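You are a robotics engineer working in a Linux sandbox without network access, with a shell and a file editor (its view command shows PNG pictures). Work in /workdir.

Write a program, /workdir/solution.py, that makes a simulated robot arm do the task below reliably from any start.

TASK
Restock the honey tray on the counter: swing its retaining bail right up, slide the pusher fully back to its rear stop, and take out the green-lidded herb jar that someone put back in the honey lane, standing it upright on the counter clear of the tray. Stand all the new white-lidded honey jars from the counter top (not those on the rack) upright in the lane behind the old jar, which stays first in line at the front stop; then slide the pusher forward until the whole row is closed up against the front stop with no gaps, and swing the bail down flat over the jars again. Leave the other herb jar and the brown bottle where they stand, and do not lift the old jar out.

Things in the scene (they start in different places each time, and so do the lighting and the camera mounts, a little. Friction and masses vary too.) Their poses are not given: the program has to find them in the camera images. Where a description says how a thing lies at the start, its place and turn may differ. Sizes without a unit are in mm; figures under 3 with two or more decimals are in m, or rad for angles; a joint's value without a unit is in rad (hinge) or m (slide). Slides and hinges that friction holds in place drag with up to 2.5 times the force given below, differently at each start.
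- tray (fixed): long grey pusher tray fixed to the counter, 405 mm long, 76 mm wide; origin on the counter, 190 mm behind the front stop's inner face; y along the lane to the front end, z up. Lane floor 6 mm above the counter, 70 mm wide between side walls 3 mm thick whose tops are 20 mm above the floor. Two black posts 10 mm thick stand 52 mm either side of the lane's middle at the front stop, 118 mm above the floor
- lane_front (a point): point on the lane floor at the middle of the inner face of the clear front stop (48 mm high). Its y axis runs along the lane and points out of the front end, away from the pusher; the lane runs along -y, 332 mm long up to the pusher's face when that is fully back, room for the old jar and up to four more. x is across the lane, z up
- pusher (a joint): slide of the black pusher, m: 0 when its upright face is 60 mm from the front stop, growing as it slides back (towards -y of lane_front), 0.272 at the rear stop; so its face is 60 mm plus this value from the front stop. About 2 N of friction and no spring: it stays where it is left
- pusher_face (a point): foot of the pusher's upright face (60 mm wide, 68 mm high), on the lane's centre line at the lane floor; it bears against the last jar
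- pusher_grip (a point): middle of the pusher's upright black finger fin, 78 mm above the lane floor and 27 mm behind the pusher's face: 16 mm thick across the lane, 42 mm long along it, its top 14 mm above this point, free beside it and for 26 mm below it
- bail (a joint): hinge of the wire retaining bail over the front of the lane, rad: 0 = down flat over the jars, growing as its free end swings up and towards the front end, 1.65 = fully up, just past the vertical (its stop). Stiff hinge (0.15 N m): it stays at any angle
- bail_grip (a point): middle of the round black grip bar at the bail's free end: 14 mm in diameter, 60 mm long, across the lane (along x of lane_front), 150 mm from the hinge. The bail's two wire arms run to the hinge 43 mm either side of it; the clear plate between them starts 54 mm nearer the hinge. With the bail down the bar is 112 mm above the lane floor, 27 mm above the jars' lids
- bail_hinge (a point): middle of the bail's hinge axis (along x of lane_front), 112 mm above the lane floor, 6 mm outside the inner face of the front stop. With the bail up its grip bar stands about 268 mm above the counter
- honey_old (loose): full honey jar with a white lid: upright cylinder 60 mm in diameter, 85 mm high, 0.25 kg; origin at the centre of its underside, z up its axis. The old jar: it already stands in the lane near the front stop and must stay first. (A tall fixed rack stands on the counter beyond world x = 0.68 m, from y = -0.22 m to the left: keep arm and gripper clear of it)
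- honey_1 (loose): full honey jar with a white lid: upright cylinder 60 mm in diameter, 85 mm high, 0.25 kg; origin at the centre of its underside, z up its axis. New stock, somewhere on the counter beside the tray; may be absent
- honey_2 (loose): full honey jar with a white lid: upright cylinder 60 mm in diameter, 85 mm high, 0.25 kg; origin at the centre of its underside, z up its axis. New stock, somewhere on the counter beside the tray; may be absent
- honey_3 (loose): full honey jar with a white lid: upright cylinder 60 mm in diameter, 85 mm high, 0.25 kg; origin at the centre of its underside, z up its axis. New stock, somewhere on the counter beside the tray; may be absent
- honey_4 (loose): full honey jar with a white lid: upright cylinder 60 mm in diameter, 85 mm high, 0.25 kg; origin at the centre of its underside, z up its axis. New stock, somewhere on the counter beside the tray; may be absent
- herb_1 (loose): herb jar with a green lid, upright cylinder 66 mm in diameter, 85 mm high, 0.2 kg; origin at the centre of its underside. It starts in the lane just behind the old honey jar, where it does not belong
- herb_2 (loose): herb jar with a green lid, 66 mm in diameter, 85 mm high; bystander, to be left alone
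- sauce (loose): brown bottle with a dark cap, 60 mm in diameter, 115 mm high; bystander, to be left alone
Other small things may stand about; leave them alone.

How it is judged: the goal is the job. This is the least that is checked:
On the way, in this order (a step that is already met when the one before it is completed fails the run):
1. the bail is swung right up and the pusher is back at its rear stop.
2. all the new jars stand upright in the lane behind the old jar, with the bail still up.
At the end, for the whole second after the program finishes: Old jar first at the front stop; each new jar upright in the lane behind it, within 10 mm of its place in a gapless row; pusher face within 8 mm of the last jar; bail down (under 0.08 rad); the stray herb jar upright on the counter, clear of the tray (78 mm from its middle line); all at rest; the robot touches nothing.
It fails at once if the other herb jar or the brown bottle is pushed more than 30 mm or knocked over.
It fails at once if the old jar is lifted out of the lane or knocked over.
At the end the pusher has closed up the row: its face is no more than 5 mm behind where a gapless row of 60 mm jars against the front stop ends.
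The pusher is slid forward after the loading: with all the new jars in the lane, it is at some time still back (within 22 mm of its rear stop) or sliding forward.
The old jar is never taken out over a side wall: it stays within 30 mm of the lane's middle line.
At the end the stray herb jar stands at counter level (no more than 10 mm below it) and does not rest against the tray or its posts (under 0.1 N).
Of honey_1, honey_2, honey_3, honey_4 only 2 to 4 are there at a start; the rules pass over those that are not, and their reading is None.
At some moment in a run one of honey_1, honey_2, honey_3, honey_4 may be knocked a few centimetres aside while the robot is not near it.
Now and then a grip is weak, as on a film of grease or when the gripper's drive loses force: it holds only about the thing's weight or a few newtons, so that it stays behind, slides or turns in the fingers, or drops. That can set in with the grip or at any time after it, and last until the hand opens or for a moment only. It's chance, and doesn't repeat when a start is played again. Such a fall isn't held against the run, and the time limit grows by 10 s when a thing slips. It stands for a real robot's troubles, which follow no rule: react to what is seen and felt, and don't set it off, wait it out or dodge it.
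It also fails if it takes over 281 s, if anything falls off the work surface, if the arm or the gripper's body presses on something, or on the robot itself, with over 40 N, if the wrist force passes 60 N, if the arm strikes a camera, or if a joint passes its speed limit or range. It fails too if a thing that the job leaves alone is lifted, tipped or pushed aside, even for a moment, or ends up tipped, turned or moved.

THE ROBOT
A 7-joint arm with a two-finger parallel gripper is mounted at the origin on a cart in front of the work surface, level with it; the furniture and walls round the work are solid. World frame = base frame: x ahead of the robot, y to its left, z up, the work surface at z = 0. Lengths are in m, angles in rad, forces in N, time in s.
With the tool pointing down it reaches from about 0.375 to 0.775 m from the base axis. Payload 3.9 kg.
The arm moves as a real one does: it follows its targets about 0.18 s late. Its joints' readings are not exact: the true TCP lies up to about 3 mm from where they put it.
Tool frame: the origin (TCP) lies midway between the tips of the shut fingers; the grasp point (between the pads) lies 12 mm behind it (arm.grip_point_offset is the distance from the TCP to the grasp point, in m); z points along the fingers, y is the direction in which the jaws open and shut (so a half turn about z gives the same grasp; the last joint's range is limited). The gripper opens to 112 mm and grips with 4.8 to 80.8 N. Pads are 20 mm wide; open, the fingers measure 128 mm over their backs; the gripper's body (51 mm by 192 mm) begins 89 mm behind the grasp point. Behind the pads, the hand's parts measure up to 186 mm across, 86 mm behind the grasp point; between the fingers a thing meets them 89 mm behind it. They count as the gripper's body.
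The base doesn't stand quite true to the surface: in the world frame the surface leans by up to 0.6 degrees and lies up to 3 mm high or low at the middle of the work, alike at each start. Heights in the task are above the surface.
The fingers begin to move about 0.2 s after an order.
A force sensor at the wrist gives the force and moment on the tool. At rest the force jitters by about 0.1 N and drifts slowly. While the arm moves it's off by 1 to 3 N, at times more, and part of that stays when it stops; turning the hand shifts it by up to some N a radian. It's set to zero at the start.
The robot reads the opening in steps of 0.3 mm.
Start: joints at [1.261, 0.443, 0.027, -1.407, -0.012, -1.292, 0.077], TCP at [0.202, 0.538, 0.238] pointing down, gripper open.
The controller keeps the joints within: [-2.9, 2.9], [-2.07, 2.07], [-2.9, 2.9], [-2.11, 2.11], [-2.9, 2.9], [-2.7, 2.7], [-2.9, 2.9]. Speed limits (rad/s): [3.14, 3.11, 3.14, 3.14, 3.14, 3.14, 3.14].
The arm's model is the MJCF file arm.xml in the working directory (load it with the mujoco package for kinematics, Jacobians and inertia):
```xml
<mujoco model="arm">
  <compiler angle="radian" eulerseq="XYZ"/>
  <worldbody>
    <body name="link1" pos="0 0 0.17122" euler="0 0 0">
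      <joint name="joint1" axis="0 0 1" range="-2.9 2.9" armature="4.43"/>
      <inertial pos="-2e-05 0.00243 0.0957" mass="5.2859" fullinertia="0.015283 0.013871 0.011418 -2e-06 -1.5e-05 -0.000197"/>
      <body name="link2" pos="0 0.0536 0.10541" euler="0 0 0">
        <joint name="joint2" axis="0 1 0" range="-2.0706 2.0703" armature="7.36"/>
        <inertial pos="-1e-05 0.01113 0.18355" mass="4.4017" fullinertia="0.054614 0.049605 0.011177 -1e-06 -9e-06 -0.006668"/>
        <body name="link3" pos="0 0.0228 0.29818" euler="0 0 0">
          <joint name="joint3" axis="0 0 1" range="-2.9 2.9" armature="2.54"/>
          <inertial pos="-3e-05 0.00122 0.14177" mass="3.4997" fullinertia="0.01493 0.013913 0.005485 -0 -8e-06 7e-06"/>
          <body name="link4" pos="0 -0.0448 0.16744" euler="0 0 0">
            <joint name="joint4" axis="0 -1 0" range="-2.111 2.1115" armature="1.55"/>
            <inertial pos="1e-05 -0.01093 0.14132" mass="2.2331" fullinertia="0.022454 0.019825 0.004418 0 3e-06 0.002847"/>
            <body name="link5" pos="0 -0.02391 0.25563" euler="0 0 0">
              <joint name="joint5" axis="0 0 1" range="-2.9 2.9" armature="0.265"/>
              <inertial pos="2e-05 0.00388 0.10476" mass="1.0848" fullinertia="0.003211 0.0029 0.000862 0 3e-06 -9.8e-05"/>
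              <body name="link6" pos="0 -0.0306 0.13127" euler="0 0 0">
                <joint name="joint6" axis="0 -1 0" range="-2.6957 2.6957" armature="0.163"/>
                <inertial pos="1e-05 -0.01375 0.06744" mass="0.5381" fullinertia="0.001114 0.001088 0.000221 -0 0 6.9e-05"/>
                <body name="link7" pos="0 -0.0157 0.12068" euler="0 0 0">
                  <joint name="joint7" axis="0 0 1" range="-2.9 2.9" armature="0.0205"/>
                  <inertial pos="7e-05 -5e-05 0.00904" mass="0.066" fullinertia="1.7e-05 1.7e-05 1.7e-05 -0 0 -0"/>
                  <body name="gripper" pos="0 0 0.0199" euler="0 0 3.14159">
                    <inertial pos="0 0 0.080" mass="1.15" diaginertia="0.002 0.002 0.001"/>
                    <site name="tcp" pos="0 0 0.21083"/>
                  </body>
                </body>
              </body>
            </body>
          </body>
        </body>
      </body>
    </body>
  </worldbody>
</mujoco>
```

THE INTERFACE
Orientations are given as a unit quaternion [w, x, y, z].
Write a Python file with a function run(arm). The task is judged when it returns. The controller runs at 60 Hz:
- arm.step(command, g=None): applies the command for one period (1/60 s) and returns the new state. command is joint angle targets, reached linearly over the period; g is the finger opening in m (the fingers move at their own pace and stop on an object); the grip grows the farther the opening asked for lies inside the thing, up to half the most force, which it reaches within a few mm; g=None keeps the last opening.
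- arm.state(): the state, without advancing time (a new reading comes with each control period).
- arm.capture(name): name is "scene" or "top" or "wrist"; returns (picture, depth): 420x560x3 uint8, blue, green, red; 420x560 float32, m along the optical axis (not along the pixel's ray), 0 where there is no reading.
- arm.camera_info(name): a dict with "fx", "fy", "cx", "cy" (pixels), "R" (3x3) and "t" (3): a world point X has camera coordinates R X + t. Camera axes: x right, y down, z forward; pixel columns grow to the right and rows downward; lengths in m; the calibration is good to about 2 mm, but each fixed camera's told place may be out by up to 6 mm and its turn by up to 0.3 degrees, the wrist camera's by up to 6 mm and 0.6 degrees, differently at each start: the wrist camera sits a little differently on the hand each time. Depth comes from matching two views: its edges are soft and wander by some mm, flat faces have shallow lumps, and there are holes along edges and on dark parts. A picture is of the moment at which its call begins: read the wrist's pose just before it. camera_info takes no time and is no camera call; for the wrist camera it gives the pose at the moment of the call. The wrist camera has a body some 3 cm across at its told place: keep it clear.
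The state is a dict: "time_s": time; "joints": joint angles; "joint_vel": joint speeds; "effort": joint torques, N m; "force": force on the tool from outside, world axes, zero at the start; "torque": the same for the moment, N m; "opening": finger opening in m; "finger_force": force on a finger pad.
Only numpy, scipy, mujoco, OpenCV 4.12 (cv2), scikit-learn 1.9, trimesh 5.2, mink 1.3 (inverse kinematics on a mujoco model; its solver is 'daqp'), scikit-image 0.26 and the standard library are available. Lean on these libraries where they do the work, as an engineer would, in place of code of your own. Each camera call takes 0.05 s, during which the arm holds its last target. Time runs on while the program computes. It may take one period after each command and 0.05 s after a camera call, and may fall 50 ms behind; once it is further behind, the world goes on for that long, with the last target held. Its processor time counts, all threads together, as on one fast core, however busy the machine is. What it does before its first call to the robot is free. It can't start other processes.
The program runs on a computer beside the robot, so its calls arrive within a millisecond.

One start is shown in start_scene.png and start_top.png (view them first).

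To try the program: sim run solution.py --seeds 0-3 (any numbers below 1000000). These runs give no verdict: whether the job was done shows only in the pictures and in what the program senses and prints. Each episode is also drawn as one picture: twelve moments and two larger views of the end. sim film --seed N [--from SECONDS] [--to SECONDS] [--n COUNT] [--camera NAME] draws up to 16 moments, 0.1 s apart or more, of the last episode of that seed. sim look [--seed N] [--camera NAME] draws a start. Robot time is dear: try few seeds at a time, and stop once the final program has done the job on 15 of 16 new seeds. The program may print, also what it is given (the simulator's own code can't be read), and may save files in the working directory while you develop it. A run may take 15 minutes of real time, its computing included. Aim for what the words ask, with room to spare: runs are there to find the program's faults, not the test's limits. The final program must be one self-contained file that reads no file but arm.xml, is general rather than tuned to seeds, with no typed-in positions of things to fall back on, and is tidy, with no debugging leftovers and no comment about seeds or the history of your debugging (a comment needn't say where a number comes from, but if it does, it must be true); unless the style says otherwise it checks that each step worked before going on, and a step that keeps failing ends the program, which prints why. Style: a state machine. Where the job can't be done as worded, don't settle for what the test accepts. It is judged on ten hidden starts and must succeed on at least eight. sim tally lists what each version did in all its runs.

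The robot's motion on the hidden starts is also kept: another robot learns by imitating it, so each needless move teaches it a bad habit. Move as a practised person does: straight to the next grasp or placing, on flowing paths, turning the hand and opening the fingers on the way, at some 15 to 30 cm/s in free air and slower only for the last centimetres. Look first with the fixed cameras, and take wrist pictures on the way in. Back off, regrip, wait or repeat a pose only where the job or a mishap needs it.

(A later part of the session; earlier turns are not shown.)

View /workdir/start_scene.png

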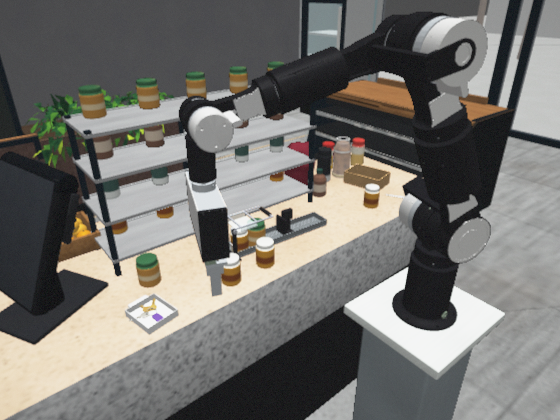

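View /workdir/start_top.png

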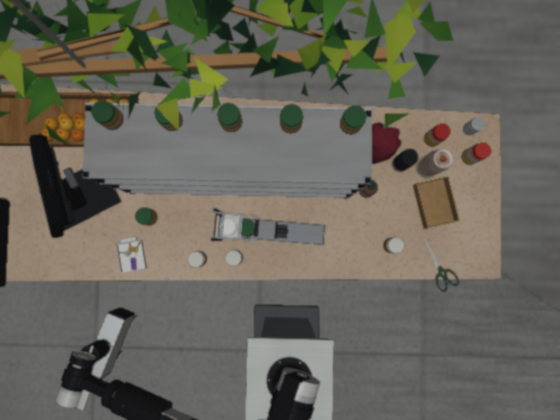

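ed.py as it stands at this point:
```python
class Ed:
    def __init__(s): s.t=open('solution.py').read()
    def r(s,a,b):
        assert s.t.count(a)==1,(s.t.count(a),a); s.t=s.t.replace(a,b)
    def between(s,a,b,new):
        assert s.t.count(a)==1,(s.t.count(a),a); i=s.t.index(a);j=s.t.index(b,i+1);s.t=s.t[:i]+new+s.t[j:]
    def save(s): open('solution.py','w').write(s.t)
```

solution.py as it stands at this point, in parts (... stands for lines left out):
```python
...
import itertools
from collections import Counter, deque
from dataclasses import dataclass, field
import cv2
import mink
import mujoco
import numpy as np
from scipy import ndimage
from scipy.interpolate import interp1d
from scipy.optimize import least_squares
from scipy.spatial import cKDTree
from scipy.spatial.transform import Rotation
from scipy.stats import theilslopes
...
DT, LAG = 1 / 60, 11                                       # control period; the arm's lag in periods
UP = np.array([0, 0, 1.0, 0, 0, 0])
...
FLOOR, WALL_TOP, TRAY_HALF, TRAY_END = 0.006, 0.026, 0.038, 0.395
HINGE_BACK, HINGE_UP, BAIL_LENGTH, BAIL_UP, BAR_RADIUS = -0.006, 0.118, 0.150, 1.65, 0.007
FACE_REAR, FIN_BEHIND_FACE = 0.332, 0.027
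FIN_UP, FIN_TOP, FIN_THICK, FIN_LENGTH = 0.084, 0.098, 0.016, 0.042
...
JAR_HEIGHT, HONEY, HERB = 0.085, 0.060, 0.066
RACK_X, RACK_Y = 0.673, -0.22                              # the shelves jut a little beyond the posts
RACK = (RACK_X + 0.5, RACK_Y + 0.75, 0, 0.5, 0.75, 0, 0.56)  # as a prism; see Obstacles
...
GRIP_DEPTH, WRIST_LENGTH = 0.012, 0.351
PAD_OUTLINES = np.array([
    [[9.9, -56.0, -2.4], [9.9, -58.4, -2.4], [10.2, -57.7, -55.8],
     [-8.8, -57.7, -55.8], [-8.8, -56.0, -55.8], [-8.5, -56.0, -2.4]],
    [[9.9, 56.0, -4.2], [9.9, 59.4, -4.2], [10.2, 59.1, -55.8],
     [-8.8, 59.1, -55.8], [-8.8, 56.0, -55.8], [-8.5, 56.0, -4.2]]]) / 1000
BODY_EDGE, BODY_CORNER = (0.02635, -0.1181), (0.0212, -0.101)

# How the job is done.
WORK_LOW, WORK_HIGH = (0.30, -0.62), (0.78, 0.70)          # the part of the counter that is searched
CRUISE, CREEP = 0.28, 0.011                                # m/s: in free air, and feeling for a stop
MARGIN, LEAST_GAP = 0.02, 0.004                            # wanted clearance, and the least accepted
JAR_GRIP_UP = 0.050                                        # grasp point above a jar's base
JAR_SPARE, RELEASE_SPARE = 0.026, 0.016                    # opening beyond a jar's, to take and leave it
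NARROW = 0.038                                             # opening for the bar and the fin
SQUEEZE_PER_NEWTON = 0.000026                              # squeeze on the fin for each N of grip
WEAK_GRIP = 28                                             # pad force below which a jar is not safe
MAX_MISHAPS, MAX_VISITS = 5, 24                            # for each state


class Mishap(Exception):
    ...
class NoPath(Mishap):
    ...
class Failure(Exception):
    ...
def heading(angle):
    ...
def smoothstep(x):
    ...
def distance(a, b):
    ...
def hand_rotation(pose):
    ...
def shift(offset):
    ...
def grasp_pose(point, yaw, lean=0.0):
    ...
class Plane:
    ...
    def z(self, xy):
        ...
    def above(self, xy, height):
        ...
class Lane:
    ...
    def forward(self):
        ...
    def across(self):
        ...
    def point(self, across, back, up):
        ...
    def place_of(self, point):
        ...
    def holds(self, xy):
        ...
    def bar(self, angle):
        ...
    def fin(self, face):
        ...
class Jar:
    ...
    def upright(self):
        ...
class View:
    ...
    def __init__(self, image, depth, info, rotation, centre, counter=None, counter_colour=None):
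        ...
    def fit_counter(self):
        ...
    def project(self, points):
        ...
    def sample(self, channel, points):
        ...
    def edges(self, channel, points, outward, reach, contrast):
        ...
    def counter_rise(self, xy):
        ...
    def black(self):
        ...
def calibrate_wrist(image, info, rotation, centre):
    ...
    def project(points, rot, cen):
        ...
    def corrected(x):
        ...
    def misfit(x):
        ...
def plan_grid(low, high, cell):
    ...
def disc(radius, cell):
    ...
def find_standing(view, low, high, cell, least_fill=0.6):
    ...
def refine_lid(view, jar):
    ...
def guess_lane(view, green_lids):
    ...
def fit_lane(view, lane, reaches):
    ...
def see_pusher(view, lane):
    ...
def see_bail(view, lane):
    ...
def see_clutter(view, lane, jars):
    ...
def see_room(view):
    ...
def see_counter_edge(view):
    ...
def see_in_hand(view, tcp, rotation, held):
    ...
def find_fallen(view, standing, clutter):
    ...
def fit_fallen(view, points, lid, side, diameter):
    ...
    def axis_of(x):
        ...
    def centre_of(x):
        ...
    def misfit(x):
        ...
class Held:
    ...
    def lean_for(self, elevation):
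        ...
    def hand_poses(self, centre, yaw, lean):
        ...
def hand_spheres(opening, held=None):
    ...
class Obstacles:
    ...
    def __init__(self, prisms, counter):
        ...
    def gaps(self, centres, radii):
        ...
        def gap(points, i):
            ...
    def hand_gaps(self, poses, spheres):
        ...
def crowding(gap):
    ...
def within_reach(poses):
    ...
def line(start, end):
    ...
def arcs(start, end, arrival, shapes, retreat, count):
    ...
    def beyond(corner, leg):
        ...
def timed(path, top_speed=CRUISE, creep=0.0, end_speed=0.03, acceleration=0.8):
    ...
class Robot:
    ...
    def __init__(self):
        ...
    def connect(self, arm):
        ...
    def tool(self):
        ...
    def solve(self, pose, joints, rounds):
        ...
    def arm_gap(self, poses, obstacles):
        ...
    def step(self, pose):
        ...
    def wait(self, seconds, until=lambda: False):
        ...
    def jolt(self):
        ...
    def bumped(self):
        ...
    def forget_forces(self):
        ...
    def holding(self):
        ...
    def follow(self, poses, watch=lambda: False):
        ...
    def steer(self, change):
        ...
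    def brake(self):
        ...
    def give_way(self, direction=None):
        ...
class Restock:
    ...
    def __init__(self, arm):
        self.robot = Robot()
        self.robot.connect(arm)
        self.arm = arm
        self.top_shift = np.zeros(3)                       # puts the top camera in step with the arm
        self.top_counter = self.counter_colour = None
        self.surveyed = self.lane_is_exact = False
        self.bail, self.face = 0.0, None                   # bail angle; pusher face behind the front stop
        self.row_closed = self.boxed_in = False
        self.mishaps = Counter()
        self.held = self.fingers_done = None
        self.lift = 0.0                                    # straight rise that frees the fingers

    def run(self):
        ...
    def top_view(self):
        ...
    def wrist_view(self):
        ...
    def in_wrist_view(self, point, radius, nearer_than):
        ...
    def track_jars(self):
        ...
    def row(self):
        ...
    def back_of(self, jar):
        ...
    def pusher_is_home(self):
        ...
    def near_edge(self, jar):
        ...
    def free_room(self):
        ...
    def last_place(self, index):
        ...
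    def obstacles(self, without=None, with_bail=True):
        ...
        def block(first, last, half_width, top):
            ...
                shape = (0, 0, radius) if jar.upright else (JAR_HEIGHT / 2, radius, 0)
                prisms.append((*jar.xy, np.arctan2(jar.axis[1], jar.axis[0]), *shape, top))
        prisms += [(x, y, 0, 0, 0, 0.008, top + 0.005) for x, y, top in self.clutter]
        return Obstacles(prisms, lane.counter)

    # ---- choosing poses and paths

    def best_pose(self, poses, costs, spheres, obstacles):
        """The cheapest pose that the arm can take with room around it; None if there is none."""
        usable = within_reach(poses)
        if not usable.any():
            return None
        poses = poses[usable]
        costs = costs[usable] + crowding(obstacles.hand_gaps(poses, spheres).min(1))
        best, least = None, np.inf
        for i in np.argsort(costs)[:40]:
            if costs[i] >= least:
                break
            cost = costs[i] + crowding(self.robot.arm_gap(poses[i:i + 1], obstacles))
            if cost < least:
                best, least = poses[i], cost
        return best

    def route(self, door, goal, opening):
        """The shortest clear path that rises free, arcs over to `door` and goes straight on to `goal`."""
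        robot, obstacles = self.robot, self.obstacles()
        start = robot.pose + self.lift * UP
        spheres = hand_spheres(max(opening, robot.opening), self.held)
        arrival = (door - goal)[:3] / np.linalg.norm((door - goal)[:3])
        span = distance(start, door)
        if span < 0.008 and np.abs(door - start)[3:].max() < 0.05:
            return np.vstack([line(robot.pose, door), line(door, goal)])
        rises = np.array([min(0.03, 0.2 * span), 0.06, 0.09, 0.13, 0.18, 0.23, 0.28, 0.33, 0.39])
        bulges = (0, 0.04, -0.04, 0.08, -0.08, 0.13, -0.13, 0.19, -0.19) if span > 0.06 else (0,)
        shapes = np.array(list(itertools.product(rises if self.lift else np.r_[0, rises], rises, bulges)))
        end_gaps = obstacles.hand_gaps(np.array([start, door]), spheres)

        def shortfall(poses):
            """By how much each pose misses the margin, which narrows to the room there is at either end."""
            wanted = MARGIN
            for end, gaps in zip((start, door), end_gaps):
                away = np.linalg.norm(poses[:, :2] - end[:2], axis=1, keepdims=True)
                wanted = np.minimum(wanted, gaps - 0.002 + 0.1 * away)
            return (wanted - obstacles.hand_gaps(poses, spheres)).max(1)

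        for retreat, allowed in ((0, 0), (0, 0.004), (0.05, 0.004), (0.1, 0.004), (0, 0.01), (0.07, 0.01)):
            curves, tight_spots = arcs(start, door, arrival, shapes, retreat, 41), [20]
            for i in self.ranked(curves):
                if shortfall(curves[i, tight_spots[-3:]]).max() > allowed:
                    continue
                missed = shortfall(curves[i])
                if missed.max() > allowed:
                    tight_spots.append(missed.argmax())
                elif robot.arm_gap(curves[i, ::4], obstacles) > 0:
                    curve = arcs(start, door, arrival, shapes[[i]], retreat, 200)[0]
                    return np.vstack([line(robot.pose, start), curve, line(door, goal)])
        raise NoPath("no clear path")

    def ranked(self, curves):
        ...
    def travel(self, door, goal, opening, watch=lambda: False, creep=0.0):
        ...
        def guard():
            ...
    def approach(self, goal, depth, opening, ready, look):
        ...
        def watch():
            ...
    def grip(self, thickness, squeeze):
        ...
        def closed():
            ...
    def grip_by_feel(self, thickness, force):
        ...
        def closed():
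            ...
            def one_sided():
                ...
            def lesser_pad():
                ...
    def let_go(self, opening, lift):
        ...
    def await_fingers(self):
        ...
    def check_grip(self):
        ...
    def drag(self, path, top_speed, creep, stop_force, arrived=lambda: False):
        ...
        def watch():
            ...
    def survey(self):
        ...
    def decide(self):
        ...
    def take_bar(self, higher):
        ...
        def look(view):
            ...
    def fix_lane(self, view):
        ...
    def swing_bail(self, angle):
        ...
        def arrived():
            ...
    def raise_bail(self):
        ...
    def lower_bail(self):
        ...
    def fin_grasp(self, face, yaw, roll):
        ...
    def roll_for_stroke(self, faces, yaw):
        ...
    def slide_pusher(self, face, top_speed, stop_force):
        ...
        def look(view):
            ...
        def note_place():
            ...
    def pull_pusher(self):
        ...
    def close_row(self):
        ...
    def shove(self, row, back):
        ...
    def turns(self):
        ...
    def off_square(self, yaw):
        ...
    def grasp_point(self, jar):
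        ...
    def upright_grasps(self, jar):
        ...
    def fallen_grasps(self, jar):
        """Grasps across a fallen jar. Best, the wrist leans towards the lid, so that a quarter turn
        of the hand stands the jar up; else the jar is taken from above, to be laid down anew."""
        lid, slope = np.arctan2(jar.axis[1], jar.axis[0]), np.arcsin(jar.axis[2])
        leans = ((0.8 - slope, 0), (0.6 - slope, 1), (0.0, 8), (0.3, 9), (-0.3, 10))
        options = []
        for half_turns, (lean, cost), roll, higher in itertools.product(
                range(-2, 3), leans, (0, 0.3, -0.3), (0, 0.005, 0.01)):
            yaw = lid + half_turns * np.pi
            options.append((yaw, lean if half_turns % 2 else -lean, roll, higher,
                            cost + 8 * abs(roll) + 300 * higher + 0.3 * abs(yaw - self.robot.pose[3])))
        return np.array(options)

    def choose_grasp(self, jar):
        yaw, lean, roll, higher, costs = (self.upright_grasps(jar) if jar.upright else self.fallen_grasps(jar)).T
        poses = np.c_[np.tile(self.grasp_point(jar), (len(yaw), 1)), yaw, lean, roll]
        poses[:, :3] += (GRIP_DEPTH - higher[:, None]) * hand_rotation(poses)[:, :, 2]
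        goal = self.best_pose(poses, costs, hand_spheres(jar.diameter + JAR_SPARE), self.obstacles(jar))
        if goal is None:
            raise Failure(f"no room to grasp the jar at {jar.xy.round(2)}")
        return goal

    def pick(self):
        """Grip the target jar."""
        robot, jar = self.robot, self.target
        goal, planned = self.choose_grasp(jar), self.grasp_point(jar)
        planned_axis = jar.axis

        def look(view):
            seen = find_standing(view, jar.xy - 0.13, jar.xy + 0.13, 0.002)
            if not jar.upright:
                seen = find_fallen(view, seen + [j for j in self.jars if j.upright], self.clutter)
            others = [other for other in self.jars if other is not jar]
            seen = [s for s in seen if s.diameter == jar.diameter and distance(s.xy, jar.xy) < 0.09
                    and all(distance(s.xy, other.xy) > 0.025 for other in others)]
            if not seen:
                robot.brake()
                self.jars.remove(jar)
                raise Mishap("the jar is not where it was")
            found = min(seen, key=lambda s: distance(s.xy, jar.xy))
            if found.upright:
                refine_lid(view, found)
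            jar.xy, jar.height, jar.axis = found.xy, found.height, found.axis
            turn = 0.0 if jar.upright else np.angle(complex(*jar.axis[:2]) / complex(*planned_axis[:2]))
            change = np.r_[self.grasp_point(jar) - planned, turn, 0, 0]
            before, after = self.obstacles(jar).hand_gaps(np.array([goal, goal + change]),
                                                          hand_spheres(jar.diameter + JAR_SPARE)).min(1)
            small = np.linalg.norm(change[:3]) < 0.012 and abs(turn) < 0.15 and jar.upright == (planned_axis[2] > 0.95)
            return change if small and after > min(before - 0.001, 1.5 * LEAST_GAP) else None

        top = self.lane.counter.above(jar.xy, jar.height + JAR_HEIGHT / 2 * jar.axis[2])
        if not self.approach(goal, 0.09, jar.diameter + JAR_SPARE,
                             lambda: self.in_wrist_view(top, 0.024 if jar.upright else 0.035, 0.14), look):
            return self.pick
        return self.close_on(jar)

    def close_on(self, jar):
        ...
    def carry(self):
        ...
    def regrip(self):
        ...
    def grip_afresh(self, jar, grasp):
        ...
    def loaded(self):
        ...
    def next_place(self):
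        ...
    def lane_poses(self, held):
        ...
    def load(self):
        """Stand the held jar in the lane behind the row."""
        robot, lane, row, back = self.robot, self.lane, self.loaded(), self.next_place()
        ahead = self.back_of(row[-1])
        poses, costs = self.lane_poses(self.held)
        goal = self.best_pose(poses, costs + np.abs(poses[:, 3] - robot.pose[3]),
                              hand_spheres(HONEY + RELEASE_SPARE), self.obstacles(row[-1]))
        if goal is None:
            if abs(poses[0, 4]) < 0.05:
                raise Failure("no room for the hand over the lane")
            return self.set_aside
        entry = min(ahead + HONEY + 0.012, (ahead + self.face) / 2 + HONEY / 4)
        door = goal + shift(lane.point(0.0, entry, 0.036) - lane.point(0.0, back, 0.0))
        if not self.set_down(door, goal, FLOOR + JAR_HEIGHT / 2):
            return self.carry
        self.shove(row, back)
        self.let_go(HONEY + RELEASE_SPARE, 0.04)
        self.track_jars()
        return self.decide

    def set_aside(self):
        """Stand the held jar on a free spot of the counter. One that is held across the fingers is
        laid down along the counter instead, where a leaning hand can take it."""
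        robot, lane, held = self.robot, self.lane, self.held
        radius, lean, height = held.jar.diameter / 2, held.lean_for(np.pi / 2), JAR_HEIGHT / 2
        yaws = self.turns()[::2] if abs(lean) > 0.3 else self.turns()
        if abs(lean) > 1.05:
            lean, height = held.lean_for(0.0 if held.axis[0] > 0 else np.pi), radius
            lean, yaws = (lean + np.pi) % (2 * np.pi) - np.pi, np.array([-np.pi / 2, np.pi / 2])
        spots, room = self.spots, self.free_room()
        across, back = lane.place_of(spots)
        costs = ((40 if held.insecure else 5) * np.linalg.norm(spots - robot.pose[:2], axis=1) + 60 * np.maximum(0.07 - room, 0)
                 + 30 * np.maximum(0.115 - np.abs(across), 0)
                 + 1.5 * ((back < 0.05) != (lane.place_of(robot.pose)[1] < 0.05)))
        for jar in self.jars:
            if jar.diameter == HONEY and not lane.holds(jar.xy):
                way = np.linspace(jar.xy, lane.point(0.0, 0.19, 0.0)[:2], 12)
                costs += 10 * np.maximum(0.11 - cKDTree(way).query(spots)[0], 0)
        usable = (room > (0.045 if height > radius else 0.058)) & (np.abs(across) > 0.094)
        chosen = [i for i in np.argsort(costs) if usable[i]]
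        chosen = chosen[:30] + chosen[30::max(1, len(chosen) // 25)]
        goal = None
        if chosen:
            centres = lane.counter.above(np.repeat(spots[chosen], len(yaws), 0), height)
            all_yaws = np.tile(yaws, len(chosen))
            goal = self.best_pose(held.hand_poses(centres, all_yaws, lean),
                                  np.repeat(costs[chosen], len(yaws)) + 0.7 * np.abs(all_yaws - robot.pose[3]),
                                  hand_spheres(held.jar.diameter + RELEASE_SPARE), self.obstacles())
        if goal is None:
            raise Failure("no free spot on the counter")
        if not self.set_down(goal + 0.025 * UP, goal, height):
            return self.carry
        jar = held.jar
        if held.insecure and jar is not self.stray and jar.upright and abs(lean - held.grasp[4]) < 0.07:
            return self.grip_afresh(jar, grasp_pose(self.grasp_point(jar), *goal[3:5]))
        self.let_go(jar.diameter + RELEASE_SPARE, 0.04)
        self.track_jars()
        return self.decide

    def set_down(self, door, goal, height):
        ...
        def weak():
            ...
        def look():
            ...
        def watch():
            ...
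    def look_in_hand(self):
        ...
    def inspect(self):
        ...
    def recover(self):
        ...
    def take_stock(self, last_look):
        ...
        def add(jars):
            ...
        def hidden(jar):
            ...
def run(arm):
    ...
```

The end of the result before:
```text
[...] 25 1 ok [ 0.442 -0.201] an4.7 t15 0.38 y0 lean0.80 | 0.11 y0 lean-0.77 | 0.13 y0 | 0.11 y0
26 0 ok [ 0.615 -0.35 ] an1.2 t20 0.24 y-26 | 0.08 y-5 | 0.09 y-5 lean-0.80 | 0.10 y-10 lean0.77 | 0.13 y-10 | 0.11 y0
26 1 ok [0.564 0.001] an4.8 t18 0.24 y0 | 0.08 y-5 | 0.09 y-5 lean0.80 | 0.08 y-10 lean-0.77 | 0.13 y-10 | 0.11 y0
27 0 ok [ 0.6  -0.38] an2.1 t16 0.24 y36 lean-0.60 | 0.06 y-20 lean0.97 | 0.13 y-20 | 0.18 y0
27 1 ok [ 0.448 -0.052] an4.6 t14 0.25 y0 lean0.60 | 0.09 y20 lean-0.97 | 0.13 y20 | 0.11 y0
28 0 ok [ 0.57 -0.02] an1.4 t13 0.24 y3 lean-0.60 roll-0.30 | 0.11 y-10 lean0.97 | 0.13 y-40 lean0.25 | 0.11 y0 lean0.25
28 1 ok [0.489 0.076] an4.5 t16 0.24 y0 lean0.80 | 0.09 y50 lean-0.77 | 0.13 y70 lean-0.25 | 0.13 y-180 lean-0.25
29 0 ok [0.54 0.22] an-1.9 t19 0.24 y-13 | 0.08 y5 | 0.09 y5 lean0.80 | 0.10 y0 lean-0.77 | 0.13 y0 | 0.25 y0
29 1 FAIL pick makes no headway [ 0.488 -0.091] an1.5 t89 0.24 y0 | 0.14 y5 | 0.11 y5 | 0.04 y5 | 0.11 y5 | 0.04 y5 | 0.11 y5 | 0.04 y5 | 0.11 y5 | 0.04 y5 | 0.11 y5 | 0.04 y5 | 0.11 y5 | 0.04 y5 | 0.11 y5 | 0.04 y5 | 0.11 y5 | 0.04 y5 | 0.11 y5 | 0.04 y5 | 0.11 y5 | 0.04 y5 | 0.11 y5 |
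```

```bash
cd /workdir && cat > e.py <<'EOF'
from ed import Ed
e=Ed()
e.between('''    def best_pose(''','''    def route(''','''    def best_pose(self, poses, costs, spheres, obstacles, also=None):
        """The cheapest pose that the arm can take with room around it; None if there is none.

        `also` holds, for each pose, a second one that must be possible too.
        """
        sets = np.stack([poses] if also is None else [poses, also], 1)
        usable = within_reach(sets.reshape(-1, 6)).reshape(len(sets), -1).all(1)
        if not usable.any():
            return None
        sets = sets[usable]
        gaps = obstacles.hand_gaps(sets.reshape(-1, 6), spheres).reshape(len(sets), -1).min(1)
        costs = costs[usable] + crowding(gaps)
        best, least = None, np.inf
        for i in np.argsort(costs)[:40]:
            if costs[i] >= least:
                break
            cost = costs[i] + crowding(min(self.robot.arm_gap(pose[None], obstacles) for pose in sets[i]))
            if cost < least:
                best, least = sets[i, 0], cost
        return best

''')
e.r('''        goal = self.best_pose(poses, costs, hand_spheres(jar.diameter + JAR_SPARE), self.obstacles(jar))
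''','''        for grasp in self.pathless:
            costs += 20 * (np.abs(poses - grasp).max(1) < 0.05)
        doors = poses - np.pad(JAR_APPROACH * hand_rotation(poses)[:, :, 2], ((0, 0), (0, 3)))
        goal = self.best_pose(poses, costs, hand_spheres(jar.diameter + JAR_SPARE), self.obstacles(jar),
                              None if jar.upright else doors)
''')
e.r('''        if not self.approach(goal, 0.09, jar.diameter + JAR_SPARE,
                             lambda: self.in_wrist_view(top, 0.024 if jar.upright else 0.035, 0.14), look):
            return self.pick
        return self.close_on(jar)
''','''        try:
            arrived = self.approach(goal, JAR_APPROACH, jar.diameter + JAR_SPARE,
                                    lambda: self.in_wrist_view(top, 0.024 if jar.upright else 0.035, 0.14), look)
        except NoPath:
            self.pathless.append(goal)
            raise
        return self.close_on(jar) if arrived else self.pick
''')
e.r('''JAR_SPARE, RELEASE''','''JAR_APPROACH = 0.09                                        # straight run along the fingers to a jar
JAR_SPARE, RELEASE''')
e.r('''        self.held = self.fingers_done = None
''','''        self.pathless = []                                 # grasps to which no path was found
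        self.held = self.fingers_done = None
''')
e.between('''        if abs(lean) > 1.05:''','''        if goal is None:
            raise Failure("no free spot''','''        lay_down = abs(lean) > 1.05
        if lay_down:
            lean, height = held.lean_for(0.0 if held.axis[0] > 0 else np.pi), radius
            lean, yaws = (lean + np.pi) % (2 * np.pi) - np.pi, np.array([-np.pi / 2, np.pi / 2])
        spots, costs = self.free_spots(0.058 if lay_down else 0.045)
        centres = lane.counter.above(np.repeat(spots, len(yaws), 0), height)
        costs, yaws = np.repeat(costs, len(yaws)), np.tile(yaws, len(spots))
        regrasps = None
        if lay_down:
            regrasps = np.array([grasp_pose(centre, yaw, -np.sign(held.axis[0]) * STAND_UP_LEAN)
                                 for centre, yaw in zip(centres, yaws)])
        spheres = hand_spheres(held.jar.diameter + (JAR_SPARE if lay_down else RELEASE_SPARE))
        goal = self.best_pose(held.hand_poses(centres, yaws, lean), costs + 0.7 * np.abs(yaws - robot.pose[3]),
                              spheres, self.obstacles(), regrasps)
''')
e.r('''    def set_aside(self):''','''    def free_spots(self, radius):
        """Spots for the held jar with this much room, and their costs: best near by and out of the way."""
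        lane, spots, room, hand = self.lane, self.spots, self.free_room(), self.robot.pose[:2]
        across, back = lane.place_of(spots)
        costs = ((40 if self.held.insecure else 5) * np.linalg.norm(spots - hand, axis=1)
                 + 60 * np.maximum(0.07 - room, 0) + 30 * np.maximum(0.115 - np.abs(across), 0)
                 + 1.5 * ((back < 0.05) != (lane.place_of(hand)[1] < 0.05)))
        for jar in self.jars:
            if jar.diameter == HONEY and not lane.holds(jar.xy):
                way = np.linspace(jar.xy, lane.point(0.0, 0.19, 0.0)[:2], 12)
                costs += 10 * np.maximum(0.11 - cKDTree(way).query(spots)[0], 0)
        usable = (room > radius) & (np.abs(across) > 0.094)
        chosen = [i for i in np.argsort(costs) if usable[i]]
        if not chosen:
            raise Failure("no free spot on the counter")
        chosen = chosen[:30] + chosen[30::max(1, len(chosen) // 25)]
        return spots[chosen], costs[chosen]

    def set_aside(self):''')
e.r('''        if goal is None:
            raise Failure("no free spot on the counter")''','''        if goal is None:
            raise Failure("no free spot on the counter that the hand can reach")''')
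e.r("leans = ((0.8 - slope, 0), (0.6 - slope, 1),","leans = ((STAND_UP_LEAN - slope, 0), (0.6 - slope, 1),")
e.r('''NARROW = 0.038 ''','''STAND_UP_LEAN = 0.8                                        # the hand's lean on a lying jar
NARROW = 0.038 ''')
e.save()
EOF
python e.py
(timeout 1500 python t6.py "range(0,10)" > o0.txt &  timeout 1500 python t6.py "range(10,20)" > o1.txt & timeout 1500 python t6.py "range(20,30)" >o2.txt; wait); cat o0.txt o1.txt o2.txt | grep -v " ok "; cat o?.txt | grep -c " ok "
```

```text
3 1 FAIL pick makes no headway [ 0.443 -0.118] an1.6 t89 0.24 y0 | 0.08 y-2 | 0.11 y-2 | 0.04 y-2 | 0.11 y-2 | 0.04 y-2 | 0.11 y-2 | 0.04 y-2 | 0.11 y-2 | 0.04 y-2 | 0.11 y-2 | 0.04 y-2 | 0.11 y-2 | 0.04 y-2 | 0.11 y-2 | 0.04 y-2 | 0.11 y-2 | 0.04 y-2 | 0.11 y-2 | 0.04 y-2 | 0.11 y-2 | 
5 0 FAIL no room to grasp the jar at [ 0.62 -0.23] [ 0.615 -0.23 ] an2.1 t0 
10.5 s, set_aside: no clear path
22 0 FAIL no room to grasp the jar at [0.6  0.16] [0.6  0.16] an-2.0 t0 
22 1 FAIL pick makes no headway [ 0.463 -0.036] an1.6 t88 0.24 y0 | 0.08 y-4 | 0.11 y-4 | 0.04 y-4 | 0.11 y-4 | 0.04 y-4 | 0.11 y-4 | 0.04 y-4 | 0.11 y-4 | 0.04 y-4 | 0.11 y-4 | 0.04 y-4 | 0.11 y-4 | 0.04 y-4 | 0.11 y-4 | 0.04 y-4 | 0.11 y-4 | 0.04 y-4 | 0.11 y-4 | 0.04 y-4 | 0.11 y-4 | 
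24 1 FAIL pick makes no headway [0.461 0.007] an1.6 t88 0.24 y0 | 0.08 y0 | 0.11 y0 | 0.04 y0 | 0.11 y0 | 0.04 y0 | 0.11 y0 | 0.04 y0 | 0.11 y0 | 0.04 y0 | 0.11 y0 | 0.04 y0 | 0.11 y0 | 0.04 y0 | 0.11 y0 | 0.04 y0 | 0.11 y0 | 0.04 y0 | 0.11 y0 | 0.04 y0 | 0.11 y0 | 0.04 y0 | 0.11 y0 | 
55
```

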